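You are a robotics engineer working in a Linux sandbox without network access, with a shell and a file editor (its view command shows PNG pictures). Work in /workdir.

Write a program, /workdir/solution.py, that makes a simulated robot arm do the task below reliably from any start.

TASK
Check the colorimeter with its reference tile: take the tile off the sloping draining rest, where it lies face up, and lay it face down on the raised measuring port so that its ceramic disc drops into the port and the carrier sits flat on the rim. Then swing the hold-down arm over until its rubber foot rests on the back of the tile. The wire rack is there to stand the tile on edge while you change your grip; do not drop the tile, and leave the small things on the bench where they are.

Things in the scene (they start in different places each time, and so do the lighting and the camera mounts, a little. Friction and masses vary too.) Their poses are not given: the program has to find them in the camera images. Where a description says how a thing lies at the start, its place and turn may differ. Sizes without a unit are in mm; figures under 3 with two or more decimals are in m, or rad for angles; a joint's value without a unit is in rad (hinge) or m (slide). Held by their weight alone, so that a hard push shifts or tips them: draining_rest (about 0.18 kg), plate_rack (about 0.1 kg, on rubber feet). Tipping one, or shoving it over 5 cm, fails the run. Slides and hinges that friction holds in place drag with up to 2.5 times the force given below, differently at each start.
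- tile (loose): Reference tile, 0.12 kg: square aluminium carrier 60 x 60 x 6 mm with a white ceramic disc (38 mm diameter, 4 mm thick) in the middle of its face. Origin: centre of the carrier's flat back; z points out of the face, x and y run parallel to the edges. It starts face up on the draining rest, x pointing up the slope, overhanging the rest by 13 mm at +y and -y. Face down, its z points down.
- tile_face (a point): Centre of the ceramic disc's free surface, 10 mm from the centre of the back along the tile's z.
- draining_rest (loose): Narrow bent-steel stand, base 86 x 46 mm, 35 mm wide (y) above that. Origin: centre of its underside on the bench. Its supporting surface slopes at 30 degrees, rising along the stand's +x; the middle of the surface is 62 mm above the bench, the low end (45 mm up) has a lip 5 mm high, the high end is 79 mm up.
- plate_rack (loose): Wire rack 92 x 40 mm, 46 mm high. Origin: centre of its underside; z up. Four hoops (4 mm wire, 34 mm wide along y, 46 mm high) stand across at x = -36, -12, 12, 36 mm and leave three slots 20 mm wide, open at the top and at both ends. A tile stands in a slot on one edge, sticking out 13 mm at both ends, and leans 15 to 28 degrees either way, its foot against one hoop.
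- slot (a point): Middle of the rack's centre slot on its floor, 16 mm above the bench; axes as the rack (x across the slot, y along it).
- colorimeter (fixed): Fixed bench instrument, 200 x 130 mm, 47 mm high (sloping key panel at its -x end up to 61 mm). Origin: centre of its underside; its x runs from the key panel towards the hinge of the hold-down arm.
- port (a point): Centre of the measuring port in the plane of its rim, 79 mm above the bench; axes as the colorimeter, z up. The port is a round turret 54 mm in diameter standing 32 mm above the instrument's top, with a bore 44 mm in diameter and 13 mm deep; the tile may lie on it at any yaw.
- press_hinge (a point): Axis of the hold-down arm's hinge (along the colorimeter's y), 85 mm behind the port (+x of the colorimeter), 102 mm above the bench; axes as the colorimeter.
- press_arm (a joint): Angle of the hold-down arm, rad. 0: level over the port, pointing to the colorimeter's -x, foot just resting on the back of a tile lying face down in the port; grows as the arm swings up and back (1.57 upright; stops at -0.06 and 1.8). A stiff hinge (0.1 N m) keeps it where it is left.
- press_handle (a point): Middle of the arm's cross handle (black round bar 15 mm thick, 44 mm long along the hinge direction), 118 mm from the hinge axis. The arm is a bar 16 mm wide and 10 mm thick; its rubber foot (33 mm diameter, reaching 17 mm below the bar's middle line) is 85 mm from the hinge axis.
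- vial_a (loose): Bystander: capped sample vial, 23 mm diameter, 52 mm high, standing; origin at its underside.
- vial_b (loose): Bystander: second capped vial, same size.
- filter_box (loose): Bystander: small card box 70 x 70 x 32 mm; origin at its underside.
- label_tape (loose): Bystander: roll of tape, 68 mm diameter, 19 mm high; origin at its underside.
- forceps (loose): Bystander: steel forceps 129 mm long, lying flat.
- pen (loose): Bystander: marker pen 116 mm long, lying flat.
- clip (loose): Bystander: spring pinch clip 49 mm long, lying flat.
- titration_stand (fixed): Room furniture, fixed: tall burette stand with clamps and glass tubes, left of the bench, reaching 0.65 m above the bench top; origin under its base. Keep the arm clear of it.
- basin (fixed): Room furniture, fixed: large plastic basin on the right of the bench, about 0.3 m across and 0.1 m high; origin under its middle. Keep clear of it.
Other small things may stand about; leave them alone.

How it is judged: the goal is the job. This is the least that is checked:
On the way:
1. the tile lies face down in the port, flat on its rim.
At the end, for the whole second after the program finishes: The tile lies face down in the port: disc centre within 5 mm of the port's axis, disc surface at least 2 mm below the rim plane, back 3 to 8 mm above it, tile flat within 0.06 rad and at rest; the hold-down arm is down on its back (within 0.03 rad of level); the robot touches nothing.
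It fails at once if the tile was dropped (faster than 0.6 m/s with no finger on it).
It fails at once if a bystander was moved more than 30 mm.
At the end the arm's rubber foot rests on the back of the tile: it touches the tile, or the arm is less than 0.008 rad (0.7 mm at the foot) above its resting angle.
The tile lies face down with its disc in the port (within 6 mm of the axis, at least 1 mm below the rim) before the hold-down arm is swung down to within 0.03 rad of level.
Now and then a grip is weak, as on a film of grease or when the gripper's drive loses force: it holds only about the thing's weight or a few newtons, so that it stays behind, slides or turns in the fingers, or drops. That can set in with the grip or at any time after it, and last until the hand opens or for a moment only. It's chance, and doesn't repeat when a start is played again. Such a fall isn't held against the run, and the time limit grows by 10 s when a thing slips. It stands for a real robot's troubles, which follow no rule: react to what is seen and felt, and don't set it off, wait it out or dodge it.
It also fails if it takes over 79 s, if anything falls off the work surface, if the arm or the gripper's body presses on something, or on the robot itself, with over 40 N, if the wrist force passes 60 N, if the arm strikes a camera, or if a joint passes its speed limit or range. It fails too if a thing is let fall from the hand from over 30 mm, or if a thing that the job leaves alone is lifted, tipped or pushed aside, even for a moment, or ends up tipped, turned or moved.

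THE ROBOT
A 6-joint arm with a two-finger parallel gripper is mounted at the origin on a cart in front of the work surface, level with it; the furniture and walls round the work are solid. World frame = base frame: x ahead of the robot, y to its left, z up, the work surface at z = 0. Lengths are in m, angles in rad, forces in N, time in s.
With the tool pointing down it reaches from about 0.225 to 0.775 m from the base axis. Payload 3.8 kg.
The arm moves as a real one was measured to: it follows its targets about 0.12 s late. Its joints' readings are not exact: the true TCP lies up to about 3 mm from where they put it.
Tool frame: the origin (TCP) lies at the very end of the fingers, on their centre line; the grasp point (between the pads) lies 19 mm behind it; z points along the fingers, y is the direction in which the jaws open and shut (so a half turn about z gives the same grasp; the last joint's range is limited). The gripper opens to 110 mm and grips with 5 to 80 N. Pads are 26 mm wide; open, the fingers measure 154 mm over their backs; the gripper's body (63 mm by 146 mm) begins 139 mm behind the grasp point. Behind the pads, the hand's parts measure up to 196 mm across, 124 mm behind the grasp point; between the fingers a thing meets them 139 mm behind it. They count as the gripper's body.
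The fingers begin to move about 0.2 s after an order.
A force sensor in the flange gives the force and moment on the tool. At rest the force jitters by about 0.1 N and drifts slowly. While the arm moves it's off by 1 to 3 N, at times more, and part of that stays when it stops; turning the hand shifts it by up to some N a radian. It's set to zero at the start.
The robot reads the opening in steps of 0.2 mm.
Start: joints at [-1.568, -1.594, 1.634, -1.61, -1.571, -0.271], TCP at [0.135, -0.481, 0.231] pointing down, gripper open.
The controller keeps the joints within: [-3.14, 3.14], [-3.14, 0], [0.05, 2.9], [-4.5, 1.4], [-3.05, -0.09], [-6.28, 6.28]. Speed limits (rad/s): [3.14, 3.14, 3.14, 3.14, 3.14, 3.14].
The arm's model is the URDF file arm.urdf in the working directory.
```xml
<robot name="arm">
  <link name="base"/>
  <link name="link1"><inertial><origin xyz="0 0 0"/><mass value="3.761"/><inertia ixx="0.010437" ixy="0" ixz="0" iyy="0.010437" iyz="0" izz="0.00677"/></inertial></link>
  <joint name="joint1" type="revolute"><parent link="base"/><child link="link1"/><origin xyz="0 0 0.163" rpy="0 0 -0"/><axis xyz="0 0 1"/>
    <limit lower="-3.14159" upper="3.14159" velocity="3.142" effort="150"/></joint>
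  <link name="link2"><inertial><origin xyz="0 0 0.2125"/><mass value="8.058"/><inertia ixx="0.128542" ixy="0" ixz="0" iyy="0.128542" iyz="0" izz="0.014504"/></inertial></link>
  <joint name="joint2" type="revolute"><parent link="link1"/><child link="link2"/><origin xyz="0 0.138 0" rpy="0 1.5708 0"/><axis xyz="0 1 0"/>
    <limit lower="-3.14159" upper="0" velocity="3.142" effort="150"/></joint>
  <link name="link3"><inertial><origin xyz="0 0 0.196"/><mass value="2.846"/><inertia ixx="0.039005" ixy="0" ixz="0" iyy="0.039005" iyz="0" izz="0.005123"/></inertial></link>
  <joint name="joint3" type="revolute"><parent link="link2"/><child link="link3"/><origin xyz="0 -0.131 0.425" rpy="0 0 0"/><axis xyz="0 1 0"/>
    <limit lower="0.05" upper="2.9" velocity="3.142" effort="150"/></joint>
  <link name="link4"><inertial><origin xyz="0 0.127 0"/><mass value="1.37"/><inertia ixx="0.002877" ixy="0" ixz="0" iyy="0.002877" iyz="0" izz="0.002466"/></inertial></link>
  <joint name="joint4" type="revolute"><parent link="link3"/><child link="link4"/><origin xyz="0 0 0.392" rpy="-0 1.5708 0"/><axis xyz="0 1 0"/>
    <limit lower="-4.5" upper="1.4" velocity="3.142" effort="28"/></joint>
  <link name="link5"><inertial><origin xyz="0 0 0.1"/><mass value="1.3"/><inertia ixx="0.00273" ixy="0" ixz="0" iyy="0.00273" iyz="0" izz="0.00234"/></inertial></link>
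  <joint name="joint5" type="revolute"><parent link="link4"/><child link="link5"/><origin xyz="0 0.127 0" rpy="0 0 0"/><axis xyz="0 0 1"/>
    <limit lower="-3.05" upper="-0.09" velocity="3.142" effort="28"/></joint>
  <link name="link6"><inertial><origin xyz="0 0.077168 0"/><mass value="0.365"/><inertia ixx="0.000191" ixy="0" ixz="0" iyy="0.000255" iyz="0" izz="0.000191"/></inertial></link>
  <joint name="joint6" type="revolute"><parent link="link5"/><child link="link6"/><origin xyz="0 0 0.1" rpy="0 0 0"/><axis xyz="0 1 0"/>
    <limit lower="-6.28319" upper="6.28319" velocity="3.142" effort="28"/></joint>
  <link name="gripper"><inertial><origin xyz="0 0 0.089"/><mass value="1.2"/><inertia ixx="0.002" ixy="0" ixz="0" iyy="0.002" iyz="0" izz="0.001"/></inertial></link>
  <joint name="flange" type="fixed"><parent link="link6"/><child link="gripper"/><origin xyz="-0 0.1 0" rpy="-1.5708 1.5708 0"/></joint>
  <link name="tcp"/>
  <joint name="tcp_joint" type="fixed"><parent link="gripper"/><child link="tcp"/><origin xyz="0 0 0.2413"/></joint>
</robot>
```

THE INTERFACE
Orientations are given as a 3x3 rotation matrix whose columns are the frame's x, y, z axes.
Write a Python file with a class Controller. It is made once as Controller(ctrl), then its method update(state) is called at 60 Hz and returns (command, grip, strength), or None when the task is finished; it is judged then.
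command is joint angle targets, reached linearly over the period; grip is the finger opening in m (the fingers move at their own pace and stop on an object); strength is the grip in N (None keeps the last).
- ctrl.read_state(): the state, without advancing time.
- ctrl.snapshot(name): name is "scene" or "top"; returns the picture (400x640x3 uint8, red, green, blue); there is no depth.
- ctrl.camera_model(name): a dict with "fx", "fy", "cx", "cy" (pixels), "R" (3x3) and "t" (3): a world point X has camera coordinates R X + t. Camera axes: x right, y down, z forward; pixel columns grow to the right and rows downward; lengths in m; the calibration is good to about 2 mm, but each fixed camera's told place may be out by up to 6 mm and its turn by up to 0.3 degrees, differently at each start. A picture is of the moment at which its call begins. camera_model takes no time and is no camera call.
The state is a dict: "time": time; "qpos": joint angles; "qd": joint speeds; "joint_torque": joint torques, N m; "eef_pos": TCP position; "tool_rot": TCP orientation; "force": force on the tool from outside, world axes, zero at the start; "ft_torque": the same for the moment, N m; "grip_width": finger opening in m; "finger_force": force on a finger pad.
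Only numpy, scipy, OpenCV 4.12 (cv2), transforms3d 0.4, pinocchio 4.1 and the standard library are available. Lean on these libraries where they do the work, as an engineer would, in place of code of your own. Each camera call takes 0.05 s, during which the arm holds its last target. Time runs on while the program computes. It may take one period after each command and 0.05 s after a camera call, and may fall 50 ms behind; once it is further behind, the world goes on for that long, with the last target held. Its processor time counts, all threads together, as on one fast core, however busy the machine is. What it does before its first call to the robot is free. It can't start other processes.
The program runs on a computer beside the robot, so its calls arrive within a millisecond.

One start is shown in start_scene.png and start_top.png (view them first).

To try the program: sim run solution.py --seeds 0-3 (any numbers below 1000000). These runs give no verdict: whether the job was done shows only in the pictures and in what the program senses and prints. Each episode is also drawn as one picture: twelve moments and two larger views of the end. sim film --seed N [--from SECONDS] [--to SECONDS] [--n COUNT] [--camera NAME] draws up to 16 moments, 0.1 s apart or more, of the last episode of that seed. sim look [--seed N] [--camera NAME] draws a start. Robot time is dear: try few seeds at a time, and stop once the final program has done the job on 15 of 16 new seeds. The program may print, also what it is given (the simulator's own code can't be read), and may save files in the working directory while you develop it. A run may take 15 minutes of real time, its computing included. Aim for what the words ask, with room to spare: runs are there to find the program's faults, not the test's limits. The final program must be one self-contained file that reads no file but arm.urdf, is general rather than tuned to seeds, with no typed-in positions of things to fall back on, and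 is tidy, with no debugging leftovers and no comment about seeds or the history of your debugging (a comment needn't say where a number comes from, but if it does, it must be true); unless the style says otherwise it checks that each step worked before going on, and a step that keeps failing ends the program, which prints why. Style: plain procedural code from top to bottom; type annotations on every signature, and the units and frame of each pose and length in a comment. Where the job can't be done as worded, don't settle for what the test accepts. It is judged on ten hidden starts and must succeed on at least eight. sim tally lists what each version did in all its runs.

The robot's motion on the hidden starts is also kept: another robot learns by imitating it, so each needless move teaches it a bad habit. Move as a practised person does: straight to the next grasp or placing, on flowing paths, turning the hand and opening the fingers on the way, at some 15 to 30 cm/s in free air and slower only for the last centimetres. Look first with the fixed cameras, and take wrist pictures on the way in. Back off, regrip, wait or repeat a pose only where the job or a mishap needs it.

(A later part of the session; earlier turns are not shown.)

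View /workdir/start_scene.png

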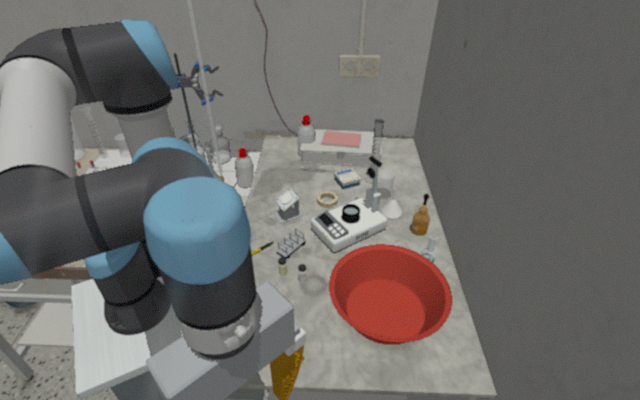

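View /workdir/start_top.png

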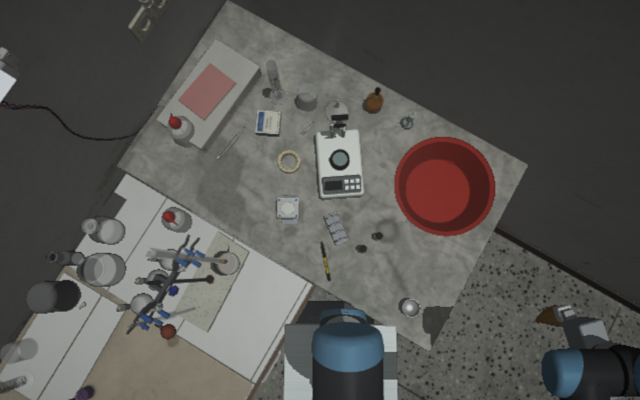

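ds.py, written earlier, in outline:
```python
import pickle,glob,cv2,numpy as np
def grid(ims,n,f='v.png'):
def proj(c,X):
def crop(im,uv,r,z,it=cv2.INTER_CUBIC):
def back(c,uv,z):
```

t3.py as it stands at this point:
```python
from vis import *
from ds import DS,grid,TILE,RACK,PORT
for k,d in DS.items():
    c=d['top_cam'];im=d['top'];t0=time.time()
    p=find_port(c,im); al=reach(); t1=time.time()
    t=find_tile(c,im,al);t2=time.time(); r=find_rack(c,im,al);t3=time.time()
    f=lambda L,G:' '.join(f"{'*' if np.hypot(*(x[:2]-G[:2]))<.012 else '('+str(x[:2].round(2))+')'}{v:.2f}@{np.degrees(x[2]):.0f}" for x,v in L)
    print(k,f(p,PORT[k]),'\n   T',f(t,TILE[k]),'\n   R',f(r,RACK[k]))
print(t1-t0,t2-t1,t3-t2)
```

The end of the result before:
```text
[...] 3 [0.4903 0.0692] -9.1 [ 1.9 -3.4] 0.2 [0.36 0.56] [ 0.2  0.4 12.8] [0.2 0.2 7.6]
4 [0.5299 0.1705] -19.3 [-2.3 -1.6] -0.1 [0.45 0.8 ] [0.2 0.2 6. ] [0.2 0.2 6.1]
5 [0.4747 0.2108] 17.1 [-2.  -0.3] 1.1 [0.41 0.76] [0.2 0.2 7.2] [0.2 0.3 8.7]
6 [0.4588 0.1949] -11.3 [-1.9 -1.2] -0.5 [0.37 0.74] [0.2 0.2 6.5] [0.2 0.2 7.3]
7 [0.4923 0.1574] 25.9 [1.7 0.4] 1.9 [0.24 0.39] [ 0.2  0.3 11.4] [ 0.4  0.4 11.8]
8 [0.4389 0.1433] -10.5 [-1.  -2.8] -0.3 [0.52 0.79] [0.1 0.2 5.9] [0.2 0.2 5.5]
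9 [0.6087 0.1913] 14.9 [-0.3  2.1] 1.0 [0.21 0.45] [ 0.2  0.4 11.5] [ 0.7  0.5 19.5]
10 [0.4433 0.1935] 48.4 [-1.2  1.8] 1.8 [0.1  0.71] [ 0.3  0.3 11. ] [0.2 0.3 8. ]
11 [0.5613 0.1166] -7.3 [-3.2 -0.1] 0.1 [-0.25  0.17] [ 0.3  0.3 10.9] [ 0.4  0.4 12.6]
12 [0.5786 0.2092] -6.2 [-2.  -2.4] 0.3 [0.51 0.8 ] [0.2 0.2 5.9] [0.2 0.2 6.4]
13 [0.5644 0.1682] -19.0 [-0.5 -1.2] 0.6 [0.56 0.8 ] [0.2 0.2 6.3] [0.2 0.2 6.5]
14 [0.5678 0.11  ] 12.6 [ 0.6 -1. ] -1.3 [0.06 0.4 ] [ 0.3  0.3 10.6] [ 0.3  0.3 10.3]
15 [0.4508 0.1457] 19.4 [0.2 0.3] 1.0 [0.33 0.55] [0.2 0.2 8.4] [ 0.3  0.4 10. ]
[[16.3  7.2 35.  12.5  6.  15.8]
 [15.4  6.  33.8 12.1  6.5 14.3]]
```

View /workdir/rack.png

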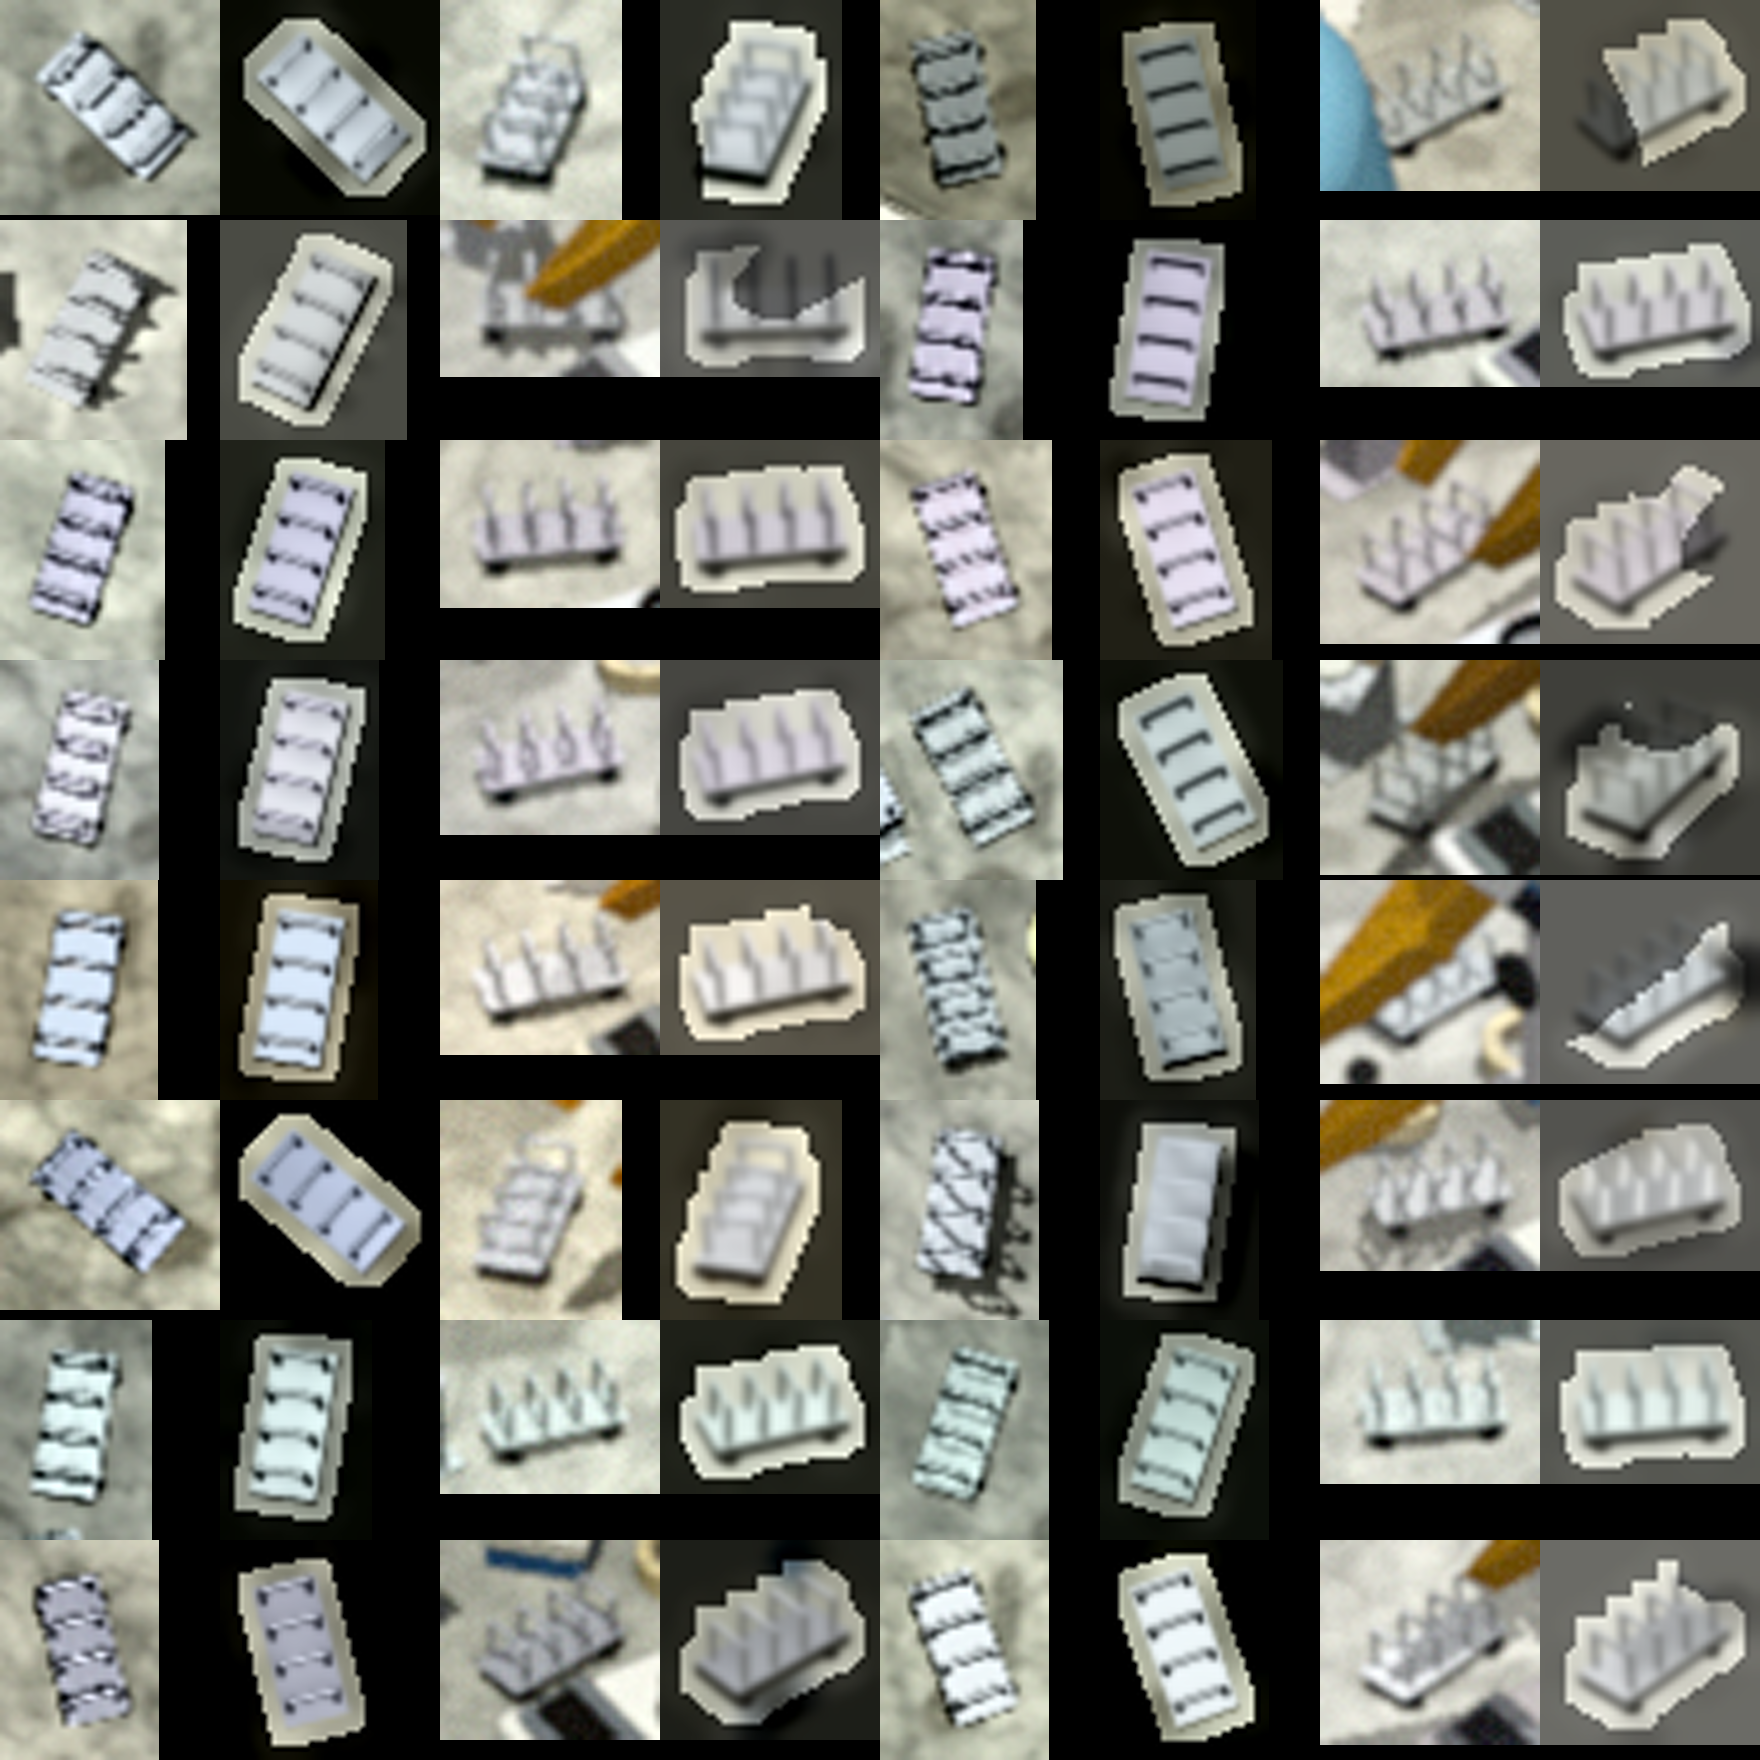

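```bash
cd /workdir; cat > a_head.py <<'E'
"""Lay the reference tile face down on the colorimeter's port and swing the hold-down arm onto it.

The tile is always held by two opposite edges, so it is turned over by pitching the hand: part of
the way from the draining rest to the rack, and the rest of the way, after a regrip, to the port.
Things are located by fitting drawn models to the pictures of the two fixed cameras, which are
calibrated against the robot's orange fingers on the way to the first grasp.

Units: metres, radians, seconds, newtons, pixels. Frame: the world (robot base) unless stated.
A Pose is (x, y, z, yaw, pitch): a place, a turn about the world's z and then about the own y.
  hand: origin at the grasp point, jaws along y, fingers along -z (straight down at pitch 0).
  tile: origin in the middle of the carrier, face along +z (face up at pitch 0, down at -pi).
"""
from __future__ import annotations

import itertools
import time
from dataclasses import dataclass, field
from typing import Any, Callable, Generator, Iterable, NamedTuple, Sequence

import cv2
import numpy as np
import pinocchio as pin
from scipy.optimize import least_squares
from scipy.spatial.transform import Rotation

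Array = np.ndarray
Pose = np.ndarray
Camera = dict[str, Any]
Parts = list[tuple[Array, int]]        # convex solids, far to near: (corners, colour label)
Shape = Callable[[Array, Array], Parts]  # (parameters, the camera's place) -> what it sees
Window = tuple[int, int, int, int]     # left, top, width, height in pixels
Command = tuple[Array, float, float]   # joint targets, finger opening, grip force
Steps = Generator[Command, None, Any]  # runs the robot, one command per period
Work = Generator[None, None, Any]      # a computation that can be spread over many periods

cv2.setNumThreads(1)
ROBOT = pin.buildModelFromUrdf("arm.urdf")
ROBOT_DATA = ROBOT.createData()
TCP = ROBOT.getFrameId("tcp")
PERIOD = 1 / 60

# Sizes (m) and angles (rad) of the things.
TIP = 0.019             # from the grasp point to the finger tips
TILE_WIDTH = 0.060
SCREW = 0.024           # the tile's four screws, from its middle along x and y
REST_SLOPE = np.radians(30)
SLOT_FLOOR = 0.016
PORT_HEIGHT = 0.079
HANDLE_RADIUS = 0.118   # from the hinge to the handle


class Failure(Exception):
    """The job cannot go on; the message says why."""


# ---------------------------------------------------------------------------------- geometry

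def frame(x: float = 0.0, y: float = 0.0, z: float = 0.0, yaw: float = 0.0, pitch: float = 0.0,
          roll: float = 0.0) -> Array:
    """The 4x4 transform of a pose."""
    transform = np.eye(4)
    transform[:3, :3] = pin.rpy.rpyToMatrix(float(roll), float(pitch), float(yaw))
    transform[:3, 3] = x, y, z
    return transform


def apply(transform: Array, points: Any) -> Array:
    return np.asarray(points) @ transform[:3, :3].T + transform[:3, 3]


def raised(pose: Pose, height: float) -> Pose:
    return pose + (0, 0, height, 0, 0)


def nearest_turn(angle: float, to: float, period: float = 2 * np.pi) -> float:
    return angle + period * round((to - angle) / period)


def box(xs: Sequence[float], ys: Sequence[float], zs: Sequence[float]) -> Array:
    return np.array(list(itertools.product(xs, ys, zs)), float)


def cylinder(radius: float, zs: Sequence[float], x: float = 0.0, y: float = 0.0,
             sides: int = 24) -> Array:
    angles = np.arange(sides) * 2 * np.pi / sides
    return np.array([(x + radius * np.cos(a), y + radius * np.sin(a), z) for z in zs for a in angles])


def cross_bar(radius: float, half_length: float, x: float, z: float) -> Array:
    """A round bar along y."""
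    return cylinder(radius, (-half_length, half_length), x, z, 8)[:, [0, 2, 1]]


def project(camera: Camera, points: Any) -> Array:
    local = np.asarray(points) @ camera["R"].T + camera["t"]
    return local[..., :2] / local[..., 2:] * (camera["fx"], camera["fy"]) + (camera["cx"], camera["cy"])


def eye_of(camera: Camera) -> Array:
    return -camera["R"].T @ camera["t"]


def camera_matrix(camera: Camera) -> Array:
    lens = np.array([[camera["fx"], 0, camera["cx"]], [0, camera["fy"], camera["cy"]], [0, 0, 1]])
    return lens @ np.c_[camera["R"], camera["t"]]


def at_height(camera: Camera, pixel: Array, z: float) -> Array:
    """The point at height z that is seen at the pixel."""
    ray, eye = np.linalg.solve(camera_matrix(camera)[:, :3], np.r_[pixel, 1]), eye_of(camera)
    return eye + ray * (z - eye[2]) / ray[2]


# -------------------------------------------------------------------------------- kinematics

HAND_TO_TCP = frame(z=-TIP, pitch=np.pi)
# The links as round bars: joint number, both ends in that joint's frame (m), radius (m).
LINKS = [(1, (0, 0, -0.16), (0, 0, 0.02), 0.065), (2, (0, 0, 0), (0, 0, 0.425), 0.06),
         (3, (0, 0.13, 0), (0, 0, 0), 0.062), (3, (0, 0, 0), (0, 0, 0.392), 0.046),
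         (4, (0, -0.02, 0), (0, 0.127, 0), 0.043), (5, (0, 0, -0.025), (0, 0, 0.1), 0.043),
         (6, (0, -0.025, 0), (0, 0.09, 0), 0.043)]
LINK_BALLS = [np.linspace(a, b, 10) for _, a, b, _ in LINKS]
LINK_RADII = np.repeat([radius for *_, radius in LINKS], 10)


def hand_frame(q: Array) -> Array:
    pin.framesForwardKinematics(ROBOT, ROBOT_DATA, q)
    return ROBOT_DATA.oMf[TCP].homogeneous @ np.linalg.inv(HAND_TO_TCP)


def link_balls(q: Array) -> Array:
    """Centres of the balls (radii LINK_RADII) that cover the arm."""
    pin.forwardKinematics(ROBOT, ROBOT_DATA, q)
    return np.vstack([apply(ROBOT_DATA.oMi[link[0]].homogeneous, balls)
                      for link, balls in zip(LINKS, LINK_BALLS)])


def solve_joints(hand: Pose, q: Array) -> Array | None:
    """The joint angles near q that give the hand this pose, or None if there are none."""
    goal = frame(*hand) @ HAND_TO_TCP
    for _ in range(40):
        jacobian = pin.computeFrameJacobian(ROBOT, ROBOT_DATA, q, TCP, pin.LOCAL_WORLD_ALIGNED)
        now = pin.updateFramePlacement(ROBOT, ROBOT_DATA, TCP)
        error = np.concatenate([goal[:3, 3] - now.translation, pin.log3(goal[:3, :3] @ now.rotation.T)])
        if np.abs(error).max() < 1e-5:
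            inside = (q > ROBOT.lowerPositionLimit + 0.04) & (q < ROBOT.upperPositionLimit - 0.04)
            return q if inside.all() else None
        step = np.linalg.solve(jacobian.T @ jacobian + 1e-6 * np.eye(6), jacobian.T @ error)
        q = q + step * min(1.0, 0.4 / np.abs(step).max())
    return None


# ------------------------------------------------------------------------ models of the things
# Corners are in the frame of the thing (m). Label 0 is the background.

TILE_EDGES = (-TILE_WIDTH / 2, TILE_WIDTH / 2)
TILE_BODY = box(TILE_EDGES, TILE_EDGES, (-0.003, 0.003))
TILE_DISC = cylinder(0.019, (0.003, 0.007))
TILE_SCREWS = box((-SCREW, SCREW), (-SCREW, SCREW), (0.0035,))
TILE_FROM_FACE = ([(TILE_BODY, 1), (TILE_BODY[1::2], 2)]
                  + [(cylinder(0.0022, (z,), x, y, 8), 3) for x, y, z in TILE_SCREWS]
                  + [(TILE_DISC, 4), (TILE_DISC[24:], 5)])
TILE_FROM_BACK = [(TILE_DISC, 4), (TILE_BODY, 1), (TILE_BODY[::2], 2)]

REST_BASE = box((-0.043, 0.043), (-0.023, 0.023), (0, 0.003))
REST = [(REST_BASE, 7), (REST_BASE[1::2], 6),
        (box((-0.028, -0.026), (-0.0175, 0.0175), (0.003, 0.044)), 7),
        (box((0.028, 0.030), (-0.0175, 0.0175), (0.003, 0.076)), 7)]
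REST_LIP = [(box((-0.034, -0.031), (-0.0175, 0.0175), (-0.005, 0.001)), 7)]  # in the tile's frame

HOOPS = (-0.036, -0.012, 0.012, 0.036)
RACK_PLATE = box((-0.046, 0.046), (-0.02, 0.02), (0.007, SLOT_FLOOR))
RACK = ([(cylinder(0.006, (0, 0.007), x, y, 8), 1) for x in (-0.034, 0.034) for y in (-0.012, 0.012)]
        + [(RACK_PLATE, 2), (RACK_PLATE[1::2], 3)]
        + [(cylinder(0.0018, (SLOT_FLOOR, 0.044), x, y, 6), 4) for x in HOOPS for y in (-0.015, 0.015)]
        + [(cross_bar(0.0018, 0.015, x, 0.044), 4) for x in HOOPS]
        + [(box((x - 0.001, x + 0.001), (-0.015, 0.015), (0.0455,)), 5) for x in HOOPS])

TURRET = cylinder(0.027, (-0.032, 0))
BORE = cylinder(0.022, (0,))[:, :2].astype(np.float32)
PORT_TO_HINGE = frame(0.085, 0, 0.023)
PRESS_ARM = [(box((-HANDLE_RADIUS, 0), (-0.008, 0.008), (-0.005, 0.005)), 1),
             (cylinder(0.0165, (-0.017, -0.009), -0.085), 2),
             (cross_bar(0.0075, 0.022, -HANDLE_RADIUS, 0), 2)]

# A finger, y counted outward from its pad, in the hand's frame.
FINGER_PROFILE = [(0.0014, -0.0175), (0.0163, 0.009), (0.0278, 0.039), (0.038, 0.069),
                  (0.0387, 0.1008), (0, 0.1008), (0, -0.0175)]
FINGER = np.array([(x, y, z) for x in (-0.012, 0.012) for y, z in FINGER_PROFILE])
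FINGER_ROOT = box((-0.012, 0.012), (0, 0.011), (0.099, 0.120))
FINGER_HOLDER = box((-0.0135, 0.0135), (0.011, 0.042), (0.1008, 0.127))
GRIPPER_BODY = box((-0.035, 0.035), (-0.076, 0.076), (0.138, 0.226))


def placed(transform: Array, parts: Parts) -> Parts:
    return [(apply(transform, corners), label) for corners, label in parts]


def tile_parts(tile: Array, eye: Array) -> Parts:
    return placed(tile, TILE_FROM_FACE if tile[:3, 2] @ (eye - tile[:3, 3]) > 0 else TILE_FROM_BACK)


def tile_on_rest(rest: Array) -> Pose:
    """The tile's pose on the draining rest that stands at (x, y, yaw)."""
    middle = apply(frame(rest[0], rest[1], 0.062, rest[2], -REST_SLOPE), (0, 0, 0.003))
    return np.r_[middle, rest[2], -REST_SLOPE]


def rest_shape(rest: Array, eye: Array) -> Parts:
    tile = frame(*tile_on_rest(rest))
    return placed(frame(rest[0], rest[1], 0, rest[2]), REST) + placed(tile, REST_LIP) + tile_parts(tile, eye)


def rack_shape(rack: Array, eye: Array) -> Parts:
    return placed(frame(rack[0], rack[1], 0, rack[2]), RACK)


def port_shape(port: Array, eye: Array) -> Parts:
    """The black turret at (x, y, ...), with the part of its window that shows down the bore."""
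    middle = np.array([port[0], port[1], PORT_HEIGHT])
    parallax = np.float32((eye - middle)[:2] / (eye - middle)[2] * 0.0105)
    glass = cv2.intersectConvexConvex(BORE * 1000, (BORE + parallax) * 1000)[1].reshape(-1, 2) / 1000
    return placed(frame(*middle), [(TURRET, 1), (TURRET[24:], 2), (np.pad(glass, ((0, 0), (0, 1))), 3)])


def press_frame(port: Array, angle: float) -> Array:
    """The hold-down arm's frame (origin on the hinge, arm along -x) for a port at (x, y, yaw)."""
    return frame(port[0], port[1], PORT_HEIGHT, port[2]) @ PORT_TO_HINGE @ frame(pitch=angle)


def hand_parts(hand: Array, opening: float, eye: Array, between: Parts) -> Parts:
    """Both fingers (labels 6 to 8) and what lies between them."""
    local = hand[:3, :3].T @ (eye - hand[:3, 3])
    fingers = []
    for side in (-1, 1) if local[1] > 0 else (1, -1):
        parts = [(FINGER_ROOT, 6), (FINGER, 6), (FINGER[7:] if local[0] > 0 else FINGER[:7], 7)]
        parts.insert(3 if local[2] > 0.1 else 1, (FINGER_HOLDER, 0))
        if side * local[1] < opening / 2:
            parts.append((FINGER[[5, 6, 12, 13]], 8))
        fingers.append(placed(hand @ np.diag([1, side, 1, 1]) @ frame(y=opening / 2), parts))
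    return fingers[0] + between + fingers[1]


# ------------------------------------------------------------------ fitting models to pictures

SUPERSAMPLING = 5
BLUR = {"top": 0.7, "scene": 0.8}  # pixels


class View(NamedTuple):
    camera: Camera
    image: Array    # rows x columns x channels, float
    clear: Array    # 1 where the arm does not hide the view, else 0
    q: Array        # joint readings at the moment of the picture
    opening: float  # finger opening at that moment


class Fit(NamedTuple):
    x: Array         # the shape's parameters
    evidence: float  # how much better the model explains the pictures than a smooth background


def clear_of_arm(camera: Camera, q: Array, size: tuple[int, int]) -> Array:
    mask = np.ones(size, np.uint8)
    balls = link_balls(q)
    radii = camera["fx"] * (LINK_RADII + 0.004) / (balls @ camera["R"][2] + camera["t"][2])
    for pixel, radius in zip(project(camera, balls).astype(int).tolist(), radii):
        cv2.circle(mask, pixel, int(radius), 0, -1)
    body = project(camera, apply(hand_frame(q), GRIPPER_BODY)).astype(np.int32)
    return cv2.fillConvexPoly(mask, cv2.convexHull(body), 0).astype(np.float32)


def window_round(view: View, points: Array, margin: int = 6) -> Window:
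    pixels, size = project(view.camera, points).astype(int), np.array(view.clear.shape[::-1])
    low = np.clip(pixels.min(0) - margin, 0, size - 10)
    high = np.clip(pixels.max(0) + margin + 1, low + 8, size)
    return (*low.tolist(), *(high - low).tolist())


def cut(image: Array, window: Window) -> Array:
    left, top, width, height = window
    return image[top:top + height, left:left + width]


def draw(camera: Camera, parts: Parts, window: Window, labels: Sequence[int]) -> Array:
    """For each pixel of the window, the share that each label covers."""
    left, top, width, height = window
    canvas = np.zeros((height * SUPERSAMPLING, width * SUPERSAMPLING), np.uint8)
    pixels = project(camera, np.vstack([corners for corners, _ in parts])) - (left, top)
    pixels = np.round(((pixels + 0.5) * SUPERSAMPLING - 0.5) * 16).astype(np.int32)
    start = 0
    for corners, label in parts:
        cv2.fillConvexPoly(canvas, cv2.convexHull(pixels[start:start + len(corners)]), label, cv2.LINE_8, 4)
        start += len(corners)
    shares = cv2.merge([cv2.resize(cv2.compare(canvas, label, cv2.CMP_EQ), (width, height),
                                   interpolation=cv2.INTER_AREA) for label in labels])
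    return cv2.GaussianBlur(shares.astype(np.float32) / 255, (5, 5), camera["blur"])


def labels_of(parts: Parts) -> list[int]:
    return sorted({0} | {label for _, label in parts})


def smooth(values: Array) -> Array:
    return cv2.GaussianBlur(values.reshape(*values.shape[:2], -1), (11, 11), 2.0).reshape(values.shape)


def colours_for(shares: Array, image: Array, weight: Array) -> Array:
    """Each label's colour at each pixel: its best single colour plus a smooth local correction."""
    design, pixels = shares.reshape(weight.size, -1), image.reshape(weight.size, -1)
    weighted, mean = design * weight.reshape(-1, 1), pixels.mean(0)
    ridge = 0.02 * np.eye(design.shape[1], dtype=np.float32)
    colours = mean + np.linalg.solve(weighted.T @ design + ridge, weighted.T @ (pixels - mean))
    pure = (shares * shares * shares) ** 2 * weight[..., None]
    left_over = pure[..., None] * (image - shares @ colours)[:, :, None]
    return colours + smooth(left_over) / (smooth(pure) + 0.03)[..., None]


def paint(shares: Array, colours: Array) -> Array:
    return (shares[:, :, None] @ colours)[:, :, 0]


def misfit(view: View, parts: Parts, window: Window) -> float:
    """Negative log likelihood, with heavy tails, of the window's pixels given the parts."""
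    image, clear = cut(view.image, window), cut(view.clear, window)
    shares = draw(view.camera, parts, window, labels_of(parts)) if parts else np.ones_like(clear)[..., None]
    error = image - paint(shares, colours_for(shares, image, clear))
    return float((clear * np.log((error ** 2).mean(2) + 12)).sum())


def fit(views: Sequence[View], shape: Shape, start: Any, step: Any, spread: Any, rounds: int = 8,
        focus: Array | None = None, without: Shape | None = None) -> Work:
    """Adjust the shape's parameters until its drawing matches the views (Gauss-Newton).

    step is a change of each parameter worth about half a pixel, spread its prior deviation.
    Only the surroundings of the focus points (by default the whole shape) are compared, and the
    evidence is counted against the shape `without` (by default nothing). Returns a Fit.
    """
    start, step = np.array(start, float), np.array(step, float)
    x, prior = start.copy(), np.diag(1 / np.square(spread))
    eyes = [eye_of(view.camera) for view in views]
    if focus is None:
        focus = np.vstack([corners for corners, _ in shape(x, eyes[0])])
    windows = [window_round(view, focus) for view in views]
    trust = [np.float32(1)] * len(views)
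    for _ in range(rounds):
        normal, gradient = prior.copy(), prior @ (start - x)
        for i, (view, eye, window) in enumerate(zip(views, eyes, windows)):
            image, parts = cut(view.image, window), shape(x, eye)
            labels = labels_of(parts)
            shares = draw(view.camera, parts, window, labels)
            near = cut(view.clear, window) * cv2.dilate(np.uint8(shares[..., 0] < 0.5), np.ones((7, 7)))
            colours = colours_for(shares, image, near * trust[i])
            error = image - paint(shares, colours)
            squared = (error ** 2).mean(2)
            variance = (near * squared).sum() / (near.sum() + 1) + 2
            trust[i] = 1 / (1 + squared / (6 * variance))
            slopes = []
            for change, size in zip(np.diag(step), step):
                yield
                ahead, behind = (draw(view.camera, shape(x + s * change, eye), window, labels) for s in (1, -1))
                slopes.append(paint(ahead - behind, colours).ravel() / (2 * size))
            weight = np.repeat((near * trust[i]).ravel(), image.shape[2]) / (4 * image.shape[2] * variance)
            normal += (np.array(slopes) * weight) @ np.transpose(slopes)
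            gradient += (np.array(slopes) * weight) @ error.ravel()
            yield
        change = 1.3 * np.linalg.solve(normal, gradient)
        x += change / max(1.0, np.abs(change / step).max() / 3)
        if np.all(np.abs(change) < 0.12 * step):
            break
    return Fit(x, sum(misfit(view, without(x, eye) if without else [], window) - misfit(view, shape(x, eye), window)
                      for view, eye, window in zip(views, eyes, windows)))


def finish(work: Work) -> Any:
    """Do a computation at once."""
    try:
        while True:
            next(work)
    except StopIteration as done:
        return done.value


def best_fit(views: Sequence[View], shape: Shape, starts: Iterable[Array], step: Any, spread: Any) -> Fit:
    """Try each start briefly and refine the most promising one."""
    trials = [finish(fit(views, shape, start, step, spread, rounds=2)) for start in starts]
    return finish(fit(views, shape, max(trials, key=lambda trial: trial.evidence).x, step, spread))


# ------------------------------------------------------------------------ searching the bench

CELL = 0.002  # the search grid covers the half plane in front of the robot
GRID_X, GRID_Y = np.arange(0.2, 0.8, CELL), np.arange(-0.6, 0.6, CELL)
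GRID = np.stack(np.meshgrid(GRID_X, GRID_Y), -1)
IN_REACH = np.abs(np.linalg.norm(GRID, axis=2) - 0.5) < 0.275
PLANAR_STEP, PLANAR_SPREAD = (0.001, 0.001, 0.03), (0.01, 0.01, 0.2)  # for (x, y, yaw)


def on_grid(view: View, values: Array, z: float) -> Array:
    """A picture's values at the grid's points at height z."""
    plane = np.array([[CELL, 0, GRID_X[0]], [0, CELL, GRID_Y[0]], [0, 0, z], [0, 0, 1]])
    return cv2.warpPerspective(values, camera_matrix(view.camera) @ plane, GRID.shape[1::-1],
                               flags=cv2.INTER_LINEAR | cv2.WARP_INVERSE_MAP)


def stencil(cells: int, yaw: float) -> tuple[Array, Array]:
    """Coordinates (m), in a frame turned by yaw, of a square patch of the grid."""
    y, x = np.mgrid[-cells:cells + 1, -cells:cells + 1] * CELL
    return np.cos(yaw) * x + np.sin(yaw) * y, np.cos(yaw) * y - np.sin(yaw) * x


def correlate(values: Array, pattern: Array) -> Array:
    return np.pad(cv2.matchTemplate(values, np.float32(pattern), cv2.TM_CCOEFF_NORMED), len(pattern) // 2)


def peaks(score: Callable[[float], Array], yaws: Iterable[float], allowed: Array, count: int) -> list[Array]:
    """The best distinct places (x, y, yaw) of a score over the grid."""
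    best, best_yaw = np.zeros(allowed.shape, np.float32), np.zeros(allowed.shape, np.float32)
    for yaw in yaws:
        scores = score(yaw)
        best_yaw[scores > best] = yaw
        best = np.maximum(best, scores)
    best *= allowed
    found = []
    for _ in range(count):
        column, row = cv2.minMaxLoc(best)[3]
        found.append(np.array([GRID_X[column], GRID_Y[row], best_yaw[row, column]]))
        cv2.circle(best, (column, row), 6, 0, -1)
    return found


def log_grey(view: View) -> Array:
    return np.log(view.image.mean(2) + 10)


def find_port(top: View, scene: View) -> tuple[Array, Array]:
    """The port's (x, y) as each camera has it: a black ring on a light housing."""
    radius = np.hypot(*stencil(18, 0.0))
    ring = cv2.GaussianBlur(np.select([radius < 0.021, radius < 0.028], [0.5, 0.0], 1.0), (0, 0), 1)
    grey = on_grid(top, top.image.mean(2), PORT_HEIGHT - 0.004)
    start = peaks(lambda _: correlate(grey, ring), [0.0], IN_REACH, 1)[0][:2]
    above = finish(fit([top], port_shape, start, PLANAR_STEP[:2], PLANAR_SPREAD[:2]))
    starts = [above.x + offset for offset in itertools.product((-0.006, 0.006), repeat=2)]
    aside = best_fit([scene], port_shape, starts, PLANAR_STEP[:2], PLANAR_SPREAD[:2])
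    note("port", above, aside)
    if min(above.evidence, aside.evidence) < 200:
        raise Failure("the colorimeter's port is not to be seen")
    return above.x, aside.x


def find_press_arm(views: Sequence[View], port: Array) -> tuple[float, float]:
    """The colorimeter's yaw and the hold-down arm's angle, from its black handle and foot."""
    def shape(x: Array, eye: Array) -> Parts:
        return placed(press_frame(np.r_[port, x[0]], x[1]), PRESS_ARM)

    marks = [(-HANDLE_RADIUS, y, 0) for y in (-0.016, 0, 0.016)] + [(-0.085, y, -0.013) for y in (-0.009, 0.009)]
    guesses = list(itertools.product(np.arange(-np.pi, np.pi, 0.04), np.arange(0.8, 1.81, 0.05)))
    points = np.array([apply(press_frame(np.r_[port, yaw], angle), marks) for yaw, angle in guesses])
    brightness = np.zeros(len(guesses))
    for view in views:
        pixels = np.float32(project(view.camera, points))
        brightness += cv2.remap(log_grey(view), pixels, None, cv2.INTER_LINEAR).mean(1)
    found = finish(fit(views, shape, guesses[brightness.argmin()], (0.012, 0.012), (0.1, 0.1)))
    note("press", found)
    if found.evidence < 100:
        raise Failure("the hold-down arm is not to be seen")
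    return found.x[0], found.x[1]


def screw_score(top: View, screws: Callable[[float], Array]) -> Callable[[float], Array]:
    """For a yaw, how well four dark dots on plain ground match screws(yaw) round each grid point."""
    grey, across = log_grey(top), np.zeros((5, 5), np.uint8)
    across[2] = 1
    lines = (across, across.T.copy(), np.eye(5, dtype=np.uint8), np.eye(5, dtype=np.uint8)[::-1].copy())
    dots = np.min([cv2.morphologyEx(grey, cv2.MORPH_BLACKHAT, line) for line in lines], 0)
    dots = np.sqrt(np.clip((cv2.dilate(dots, np.ones((3, 3))) + dots) / 2, 0, 0.12))
    edges = cv2.GaussianBlur(np.sqrt(cv2.morphologyEx(grey, cv2.MORPH_GRADIENT, np.ones((3, 3)))), (0, 0), 2)
    heights = screws(0.0)[:, 2]
    maps, rough = [on_grid(top, dots, z) for z in heights], on_grid(top, edges, heights.mean())

    def score(yaw: float) -> Array:
        cells = np.round(screws(yaw)[:, :2] / CELL).astype(int)
        each = [np.roll(values, (-row, -column), (0, 1)) for values, (column, row) in zip(maps, cells)]
        return sum(each) / 8 + np.minimum.reduce(each) / 2 - 0.7 * rough
    return score


def find_rest(views: Sequence[View], allowed: Array) -> Array:
    """The (x, y, yaw) of the draining rest with the tile on it; views[0] is from the top."""
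    score = screw_score(views[0], lambda yaw: apply(frame(*tile_on_rest(np.array([0, 0, yaw]))), TILE_SCREWS))
    places = peaks(score, np.radians(np.arange(-90, 90, 5)), allowed, 4)
    starts = [place + (0, 0, turn) for place in places for turn in np.arange(4) * np.pi / 2]
    windows = [[window_round(view, cylinder(0.05, (0, 0.085), *start[:2])) for view in views] for start in starts]
    gains = [sum(misfit(view, [], window) - misfit(view, rest_shape(start, eye_of(view.camera)), window)
                 for view, window in zip(views, around)) for start, around in zip(starts, windows)]
    trials = [finish(fit(views[:1], rest_shape, starts[i], PLANAR_STEP, PLANAR_SPREAD, 4)) for i in np.argsort(gains)[-4:]]
    judged = [finish(fit(views, rest_shape, trial.x, PLANAR_STEP, PLANAR_SPREAD, 0)) for trial in trials]
    best = max(judged, key=lambda trial: trial.evidence)
    found = finish(fit(views[:1], rest_shape, best.x, PLANAR_STEP, PLANAR_SPREAD))
    note("rest", found, judged)
    if found.evidence < 100:
        raise Failure("the tile is not to be seen on the draining rest")
    return np.r_[found.x[:2], nearest_turn(found.x[2], 0.0)]


def find_rack(views: Sequence[View], allowed: Array) -> Array:
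    """The rack's (x, y, yaw): four dark stripes on a plate that differs from the bench."""
    top = views[0]
    stripes = np.sqrt(np.clip(cv2.morphologyEx(log_grey(top), cv2.MORPH_BLACKHAT, np.ones((5, 5))), 0, 0.3))
    colour = on_grid(top, np.log(top.image + 10), SLOT_FLOOR)
    colour -= np.median(colour[allowed], axis=0)
    grey = colour.mean(2)
    unlike = np.minimum(5 * np.linalg.norm(colour - grey[..., None], axis=2) + np.maximum(grey, 0), 0.4)
    stripes = on_grid(top, stripes, 0.03)

    def score(yaw: float) -> Array:
        x, y = np.abs(stencil(28, yaw))
        plate = (x < 0.047) & (y < 0.021)
        hoops = np.exp(-((np.abs(x - 0.024) - 0.012) / 0.005) ** 2) * (y < 0.019)
        return correlate(stripes, hoops + 0.25 * plate) + 0.7 * correlate(unlike, plate)

    starts = peaks(score, np.radians(np.arange(-90, 90, 7.5)), allowed, 3)
    found = best_fit(views, rack_shape, starts, PLANAR_STEP, PLANAR_SPREAD)
    note("rack", found, starts)
    if found.evidence < 50:
        raise Failure("the rack is not to be seen")
    return np.r_[found.x[:2], nearest_turn(found.x[2], 0.0, np.pi)]


def find_stand(top: View, scene: View) -> Array:
    """The places (x, y) of the titration stand's blue clamps, high above the bench."""
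    blobs = []
    for view in (top, scene):
        red, green, blue = view.image.transpose(2, 0, 1)
        strong = np.uint8((blue > 1.5 * red) & (blue > 1.2 * green) & (blue > red + 25))
        _, _, stats, centres = cv2.connectedComponentsWithStats(strong)
        blobs.append(centres[(stats[:, cv2.CC_STAT_AREA] > 4) & (stats[:, cv2.CC_STAT_AREA] < 150)])
    places = []
    for above, aside in itertools.product(*blobs):
        point = cv2.triangulatePoints(camera_matrix(top.camera), camera_matrix(scene.camera), above, aside).ravel()
        point = point[:3] / point[3]
        if 0.25 < point[2] < 0.65 and np.linalg.norm(project(top.camera, point) - above) < 2:
            places.append(point[:2])
    return np.reshape(places, (-1, 2))


def orange(view: View) -> View:
    """Red minus blue: the fingers stand out in it, and shadows hardly show."""
    return view._replace(image=view.image[..., :1] - view.image[..., 2:])


def find_fingers(view: View) -> Work:
    """The pixel at which the grasp point really appears, or None if the fingers are hidden."""
    hand, view = hand_frame(view.q), orange(view)
    across = view.camera["R"][:2]

    def shape(x: Array, eye: Array) -> Parts:
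        return hand_parts(frame(*(x @ across)) @ hand, view.opening, eye, [])

    parts = shape(np.zeros(2), eye_of(view.camera))
    left, top, width, height = window = window_round(view, np.vstack([corners for corners, _ in parts]), 12)
    pattern = (1 - draw(view.camera, parts, window, (0, 6))[..., 0]) * cut(view.clear, window)
    match = cv2.matchTemplate(np.clip(cut(view.image, window), 0, 70), pattern[8:-8, 8:-8], cv2.TM_CCOEFF_NORMED)
    pixel_size = (view.camera["R"][2] @ hand[:3, 3] + view.camera["t"][2]) / view.camera["fx"]
    start = (np.array(cv2.minMaxLoc(match)[3]) - 8) * pixel_size
    found = yield from fit([view], shape, start, (0.001, 0.001), (0.005, 0.005), 5)
    note("fingers", found)
    return project(view.camera, hand[:3, 3] + found.x @ across) if found.evidence > 200 else None


def calibrate(told: dict[str, Camera], port_pixels: dict[str, Array], hand_pixels: dict[str, Array],
              hand: Array) -> tuple[dict[str, Camera], Array]:
    """Shift and turn the cameras so that both agree on the port and on the grasp point `hand`.

    Returns the cameras, and the offset of the true grasp point from the one that the joints give.
    """
    def cameras_for(x: Array) -> dict[str, Camera]:
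        cameras = {}
        for (name, camera), (shift, turn) in zip(told.items(), x[:12].reshape(2, 2, 3)):
            rotation = Rotation.from_rotvec(turn).as_matrix() @ camera["R"]
            cameras[name] = dict(camera, R=rotation, t=-rotation @ (eye_of(camera) + shift))
        return cameras

    def residuals(scaled: Array) -> Array:
        x = scaled * spread
        cameras = cameras_for(x)
        errors = [project(cameras[name], port + np.r_[x[15:], 0]) - pixel for name, pixel in port_pixels.items()]
        errors += [project(cameras[name], hand + x[12:15]) - pixel for name, pixel in hand_pixels.items()]
        return np.r_[np.ravel(errors) / 0.2, scaled]

    port = at_height(told["top"], port_pixels["top"], PORT_HEIGHT)
    spread = np.repeat([0.003, 0.0025, 0.003, 0.0025, 0.0015, 0.05], 3)[:17]
    x = least_squares(residuals, np.zeros(17), method="lm", max_nfev=60).x * spread
    return cameras_for(x), x[12:15]

E
cat > t3.py <<'E'
import sys
exec(open('a_head.py').read())
from ds import DS,TILE,RACK as RK,PORT
N={}
def note(k,*a): N[k]=a
def mk(d,n):
    c=dict(d[n+'_cam'],blur=BLUR[n]); q=(d.get('st') or d[n+'_st'])['qpos']; return View(c,d[n].astype(np.float32),clear_of_arm(c,q,(400,640)),q,.11)
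for k,d in DS.items():
    T=[time.time()]; V=[mk(d,'top'),mk(d,'scene')]
    a,b=find_port(*V); px={n:project(v.camera,np.r_[p,.079]) for n,v,p in zip(('top','scene'),V,(a,b))}
    cams,_=calibrate({'top':V[0].camera,'scene':V[1].camera},px,{},np.zeros(3)); V=[v._replace(camera=c) for v,c in zip(V,cams.values())]
    port=at_height(cams['top'],px['top'],.079)[:2]; T.append(time.time())
    yaw,ang=find_press_arm(V,port); T.append(time.time())
    loc=np.abs(apply(np.linalg.inv(frame(*port,0,yaw)),np.pad(GRID,((0,0),(0,0),(0,1)))))
    al=IN_REACH&((loc[...,0]>.135)|(loc[...,1]>.08))
    rest=find_rest(V,al); T.append(time.time()); al&=np.linalg.norm(GRID-rest[:2],axis=2)>.05
    rack=find_rack(V,al); T.append(time.time()); st=find_stand(*V); T.append(time.time())
    r=lambda x:np.round(x,3).tolist()
    print(k,'port',r(port),[int(f.evidence) for f in N['port']],'press',r([yaw,ang]),int(N['press'][0].evidence),np.diff(T).round(2))
    print('   rest',r(rest),r(rest[:2]-TILE[k][:2]),int(N['rest'][0].evidence),[(int(f.evidence),int(np.degrees(f.x[2]))) for f in N['rest'][1]])
    print('   rack',r(rack),r(rack[:2]-RK[k][:2]),int(N['rack'][0].evidence),[r(s) for s in N['rack'][1]]); print('   stand',st.round(2).tolist())
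E
OMP_NUM_THREADS=1 python t3.py
```

```text
0 port [0.559, -0.059] [1734, 1386] press [-0.075, 1.652] 1237 [0.29 0.22 1.17 0.93 0.02]
   rest [0.515, 0.375, 0.48] [0.005, 0.006] 739 [(501, 291), (304, 210), (705, 121), (1100, 27)]
   rack [0.451, 0.139, 0.821] [-0.0, 0.001] 868 [[0.452, 0.134, 0.785], [0.468, 0.152, 0.785], [0.444, 0.144, 0.654]]
   stand [[0.34, 0.31], [0.34, 0.33], [0.32, 0.33], [0.32, 0.36], [0.31, 0.3], [0.32, 0.33], [0.26, 0.36]]
1 port [0.59, 0.036] [1436, 965] press [-0.008, 1.5] 852 [0.18 0.2  1.02 0.57 0.01]
   rest [0.549, 0.283, 0.207] [0.01, -0.003] 421 [(42, 248), (31, 271), (160, 247), (661, 11)]
   rack [0.407, 0.191, 0.211] [0.003, -0.003] 732 [[0.408, 0.192, 0.131], [0.432, 0.196, 0.131], [0.384, 0.19, 0.131]]
   stand [[0.33, 0.31], [0.34, 0.34], [0.31, 0.33], [0.32, 0.37], [0.31, 0.3], [0.31, 0.33], [0.26, 0.36]]
2 port [0.551, 0.04] [1387, 883] press [0.073, 1.754] 1064 [0.16 0.14 0.91 0.68 0.02]
   rest [0.517, 0.298, 0.372] [0.0, 0.004] 614 [(121, 234), (206, 246), (148, 55), (1145, 21)]
   rack [0.507, 0.186, -0.477] [-0.002, 0.004] 764 [[0.508, 0.184, -0.524], [0.502, 0.172, -0.524], [0.53, 0.172, -0.524]]
   stand [[0.33, 0.31], [0.34, 0.34], [0.31, 0.33], [0.32, 0.37], [0.31, 0.3], [0.32, 0.33]]
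3 port [0.59, -0.047] [1627, 1069] press [0.197, 1.544] 992 [0.15 0.15 0.84 0.49 0.01]
   rest [0.546, 0.251, 0.395] [0.003, 0.005] 544 [(399, 290), (288, -24), (570, 118), (1093, 22)]
   rack [0.491, 0.067, -0.153] [0.002, 0.001] 1267 [[0.492, 0.068, -0.131], [0.468, 0.072, -0.131], [0.516, 0.066, -0.131]]
   stand [[0.33, 0.31], [0.34, 0.33], [0.31, 0.33], [0.32, 0.36], [0.31, 0.3], [0.31, 0.33]]
4 port [0.53, 0.006] [1718, 1191] press [-0.025, 1.75] 1295 [0.12 0.1  0.72 0.47 0.01]
   rest [0.63, 0.273, -0.205] [0.007, 0.003] 556 [(237, 262), (270, 173), (590, 85), (953, 351)]
   rack [0.529, 0.169, -0.345] [0.001, -0.0] 1263 [[0.53, 0.168, -0.393], [0.508, 0.176, -0.393], [0.528, 0.156, -0.393]]
   stand [[0.33, 0.32], [0.33, 0.35], [0.33, 0.29], [0.33, 0.32], [0.31, 0.33], [0.31, 0.37], [0.31, 0.33], [0.26, 0.36], [0.21, 0.02], [0.2, -0.0]]
5 port [0.464, 0.037] [1607, 1190] press [0.142, 1.572] 992 [0.13 0.12 0.71 0.52 0.01]
   rest [0.493, 0.336, 0.27] [0.006, 0.002] 938 [(467, 198), (303, 284), (505, 109), (1202, 15)]
   rack [0.475, 0.21, 0.309] [0.002, 0.001] 1186 [[0.476, 0.21, 0.262], [0.454, 0.202, 0.393], [0.5, 0.218, 0.393]]
   stand [[0.33, 0.31], [0.34, 0.33], [0.31, 0.33], [0.32, 0.36], [0.31, 0.3], [0.31, 0.33]]
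6 port [0.608, 0.069] [1223, 994] press [0.123, 1.476] 912 [0.12 0.16 0.72 0.58 0.03]
   rest [0.5, 0.362, 0.03] [0.007, 0.004] 555 [(174, 86), (77, 178), (337, 95), (837, 1)]
   rack [0.459, 0.196, -0.205] [0.003, 0.003] 916 [[0.458, 0.196, -0.131], [0.48, 0.192, -0.262], [0.454, 0.184, -0.131]]
   stand [[0.33, 0.32], [0.34, 0.35], [0.33, 0.29], [0.33, 0.32], [0.31, 0.33], [0.32, 0.37], [0.31, 0.3], [0.31, 0.33], [0.25, 0.35], [0.25, 0.36]]
7 port [0.554, 0.02] [1676, 1092] press [0.04, 1.757] 1060 [0.12 0.15 0.79 0.53 0.01]
   rest [0.471, 0.235, 0.426] [0.0, 0.001] 633 [(374, 123), (240, 294), (344, 207), (832, 24)]
   rack [0.491, 0.157, 0.467] [0.0, -0.0] 797 [[0.492, 0.156, 0.524], [0.472, 0.146, 0.524], [0.738, -0.196, -0.654]]
   stand [[0.33, 0.32], [0.34, 0.34], [0.33, 0.29], [0.33, 0.32], [0.31, 0.33], [0.32, 0.36], [0.31, 0.3], [0.31, 0.33], [0.26, 0.36]]
8 port [0.514, -0.008] [1724, 1260] press [-0.004, 1.535] 923 [0.13 0.14 0.93 0.64 0.01]
   rest [0.601, 0.299, 0.671] [0.004, 0.005] 835 [(226, 55), (522, 304), (617, 133), (1498, 38)]
   rack [0.442, 0.143, -0.191] [0.005, 0.0] 903 [[0.444, 0.142, -0.131], [0.42, 0.146, -0.131], [0.442, 0.13, -0.131]]
   stand [[0.33, 0.31], [0.34, 0.33], [0.32, 0.33], [0.32, 0.36], [0.31, 0.3], [0.32, 0.33]]
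9 port [0.462, -0.023] [1202, 1277] press [0.116, 1.555] 1061 [0.16 0.14 0.8  0.57 0.02]
   rest [0.483, 0.183, 0.737] [-0.001, 0.005] 483 [(92, -1), (139, 253), (95, 267), (627, 42)]
   rack [0.605, 0.194, 0.257] [-0.0, 0.006] 828 [[0.594, 0.19, 0.262], [0.616, 0.198, 0.262], [0.604, 0.2, 0.393]]
   stand [[0.33, 0.31], [0.34, 0.34], [0.32, 0.33], [0.32, 0.37], [0.31, 0.3], [0.32, 0.33], [0.26, 0.34], [0.26, 0.35], [0.26, 0.36]]
10 port [0.595, -0.029] [1689, 1191] press [0.175, 1.502] 974 [0.12 0.14 0.85 0.89 0.02]
   rest [0.598, 0.244, -0.12] [0.008, 0.001] 641 [(19, 176), (-18, 265), (461, 87), (999, -6)]
   rack [0.446, 0.194, 0.847] [0.006, 0.003] 332 [[0.446, 0.196, 0.785], [0.432, 0.178, 0.916], [0.742, -0.19, -1.047]]
   stand [[0.33, 0.31], [0.34, 0.33], [0.32, 0.33], [0.32, 0.36], [0.31, 0.3], [0.32, 0.33], [0.26, 0.36], [0.19, -0.03], [0.19, -0.04], [0.19, -0.05]]
11 port [0.611, -0.026] [1344, 791] press [0.132, 1.663] 1027 [0.13 0.16 0.9  0.65 0.01]
   rest [0.45, 0.16, -0.43] [0.007, -0.002] 480 [(127, 57), (101, 328), (186, 156), (567, 335)]
   rack [0.567, 0.115, -0.118] [0.007, -0.0] 696 [[0.57, 0.114, -0.131], [0.546, 0.116, 0.0], [0.73, -0.194, -0.654]]
   stand [[0.33, 0.32], [0.33, 0.34], [0.32, 0.29], [0.33, 0.32], [0.31, 0.33], [0.31, 0.36], [0.3, 0.3], [0.31, 0.33]]
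12 port [0.593, -0.062] [1676, 1175] press [0.005, 1.596] 1188 [0.13 0.12 0.71 0.48 0.04]
   rest [0.47, 0.216, 0.24] [0.007, -0.003] 802 [(173, 283), (409, 195), (446, 106), (1446, 13)]
   rack [0.578, 0.205, -0.104] [0.003, -0.003] 1204 [[0.58, 0.206, -0.131], [0.604, 0.204, -0.131], [0.556, 0.208, -0.131]]
   stand [[0.33, 0.31], [0.34, 0.33], [0.31, 0.33], [0.32, 0.37], [0.31, 0.3], [0.32, 0.33], [0.26, 0.36]]
13 port [0.598, -0.068] [1536, 1207] press [-0.011, 1.615] 1039 [0.12 0.12 0.78 0.46 0.04]
   rest [0.644, 0.252, -0.292] [0.002, 0.001] 482 [(36, 272), (63, 171), (747, 349), (556, 80)]
   rack [0.562, 0.167, -0.33] [0.001, 0.001] 1298 [[0.562, 0.166, -0.262], [0.586, 0.162, -0.262], [0.54, 0.174, -0.262]]
   stand [[0.34, 0.32], [0.34, 0.35], [0.33, 0.3], [0.33, 0.32], [0.31, 0.33], [0.32, 0.37], [0.31, 0.3], [0.32, 0.33], [0.26, 0.35], [0.26, 0.35], [0.26, 0.36], [0.2, -0.03], [0.2, -0.03], [0.2, -0.03], [0.2, -0.03], [0.2, -0.04]]
14 port [0.598, -0.02] [1741, 1188] press [0.034, 1.525] 1063 [0.14 0.12 0.72 0.54 0.01]
   rest [0.494, 0.191, 0.365] [0.007, 0.002] 691 [(105, 328), (131, 201), (168, 162), (1277, 20)]
   rack [0.569, 0.109, 0.21] [0.002, 0.0] 681 [[0.572, 0.11, 0.262], [0.55, 0.106, 0.262], [0.594, 0.114, 0.262]]
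   stand [[0.33, 0.32], [0.34, 0.35], [0.33, 0.3], [0.33, 0.32], [0.31, 0.34], [0.32, 0.37], [0.31, 0.31], [0.31, 0.34], [0.26, 0.37]]
15 port [0.505, 0.002] [1528, 1157] press [0.156, 1.58] 1018 [0.13 0.12 0.72 0.56 0.03]
   rest [0.583, 0.21, -0.359] [0.006, -0.003] 363 [(41, 162), (105, -49), (222, 73), (505, -20)]
   rack [0.453, 0.144, 0.351] [0.004, -0.001] 693 [[0.454, 0.144, 0.393], [0.43, 0.138, 0.393], [0.476, 0.152, 0.262]]
   stand [[0.34, 0.32], [0.34, 0.35], [0.33, 0.29], [0.33, 0.32], [0.31, 0.33], [0.32, 0.37], [0.31, 0.3], [0.32, 0.33], [0.26, 0.35], [0.26, 0.35], [0.26, 0.36], [0.26, 0.36]]
```

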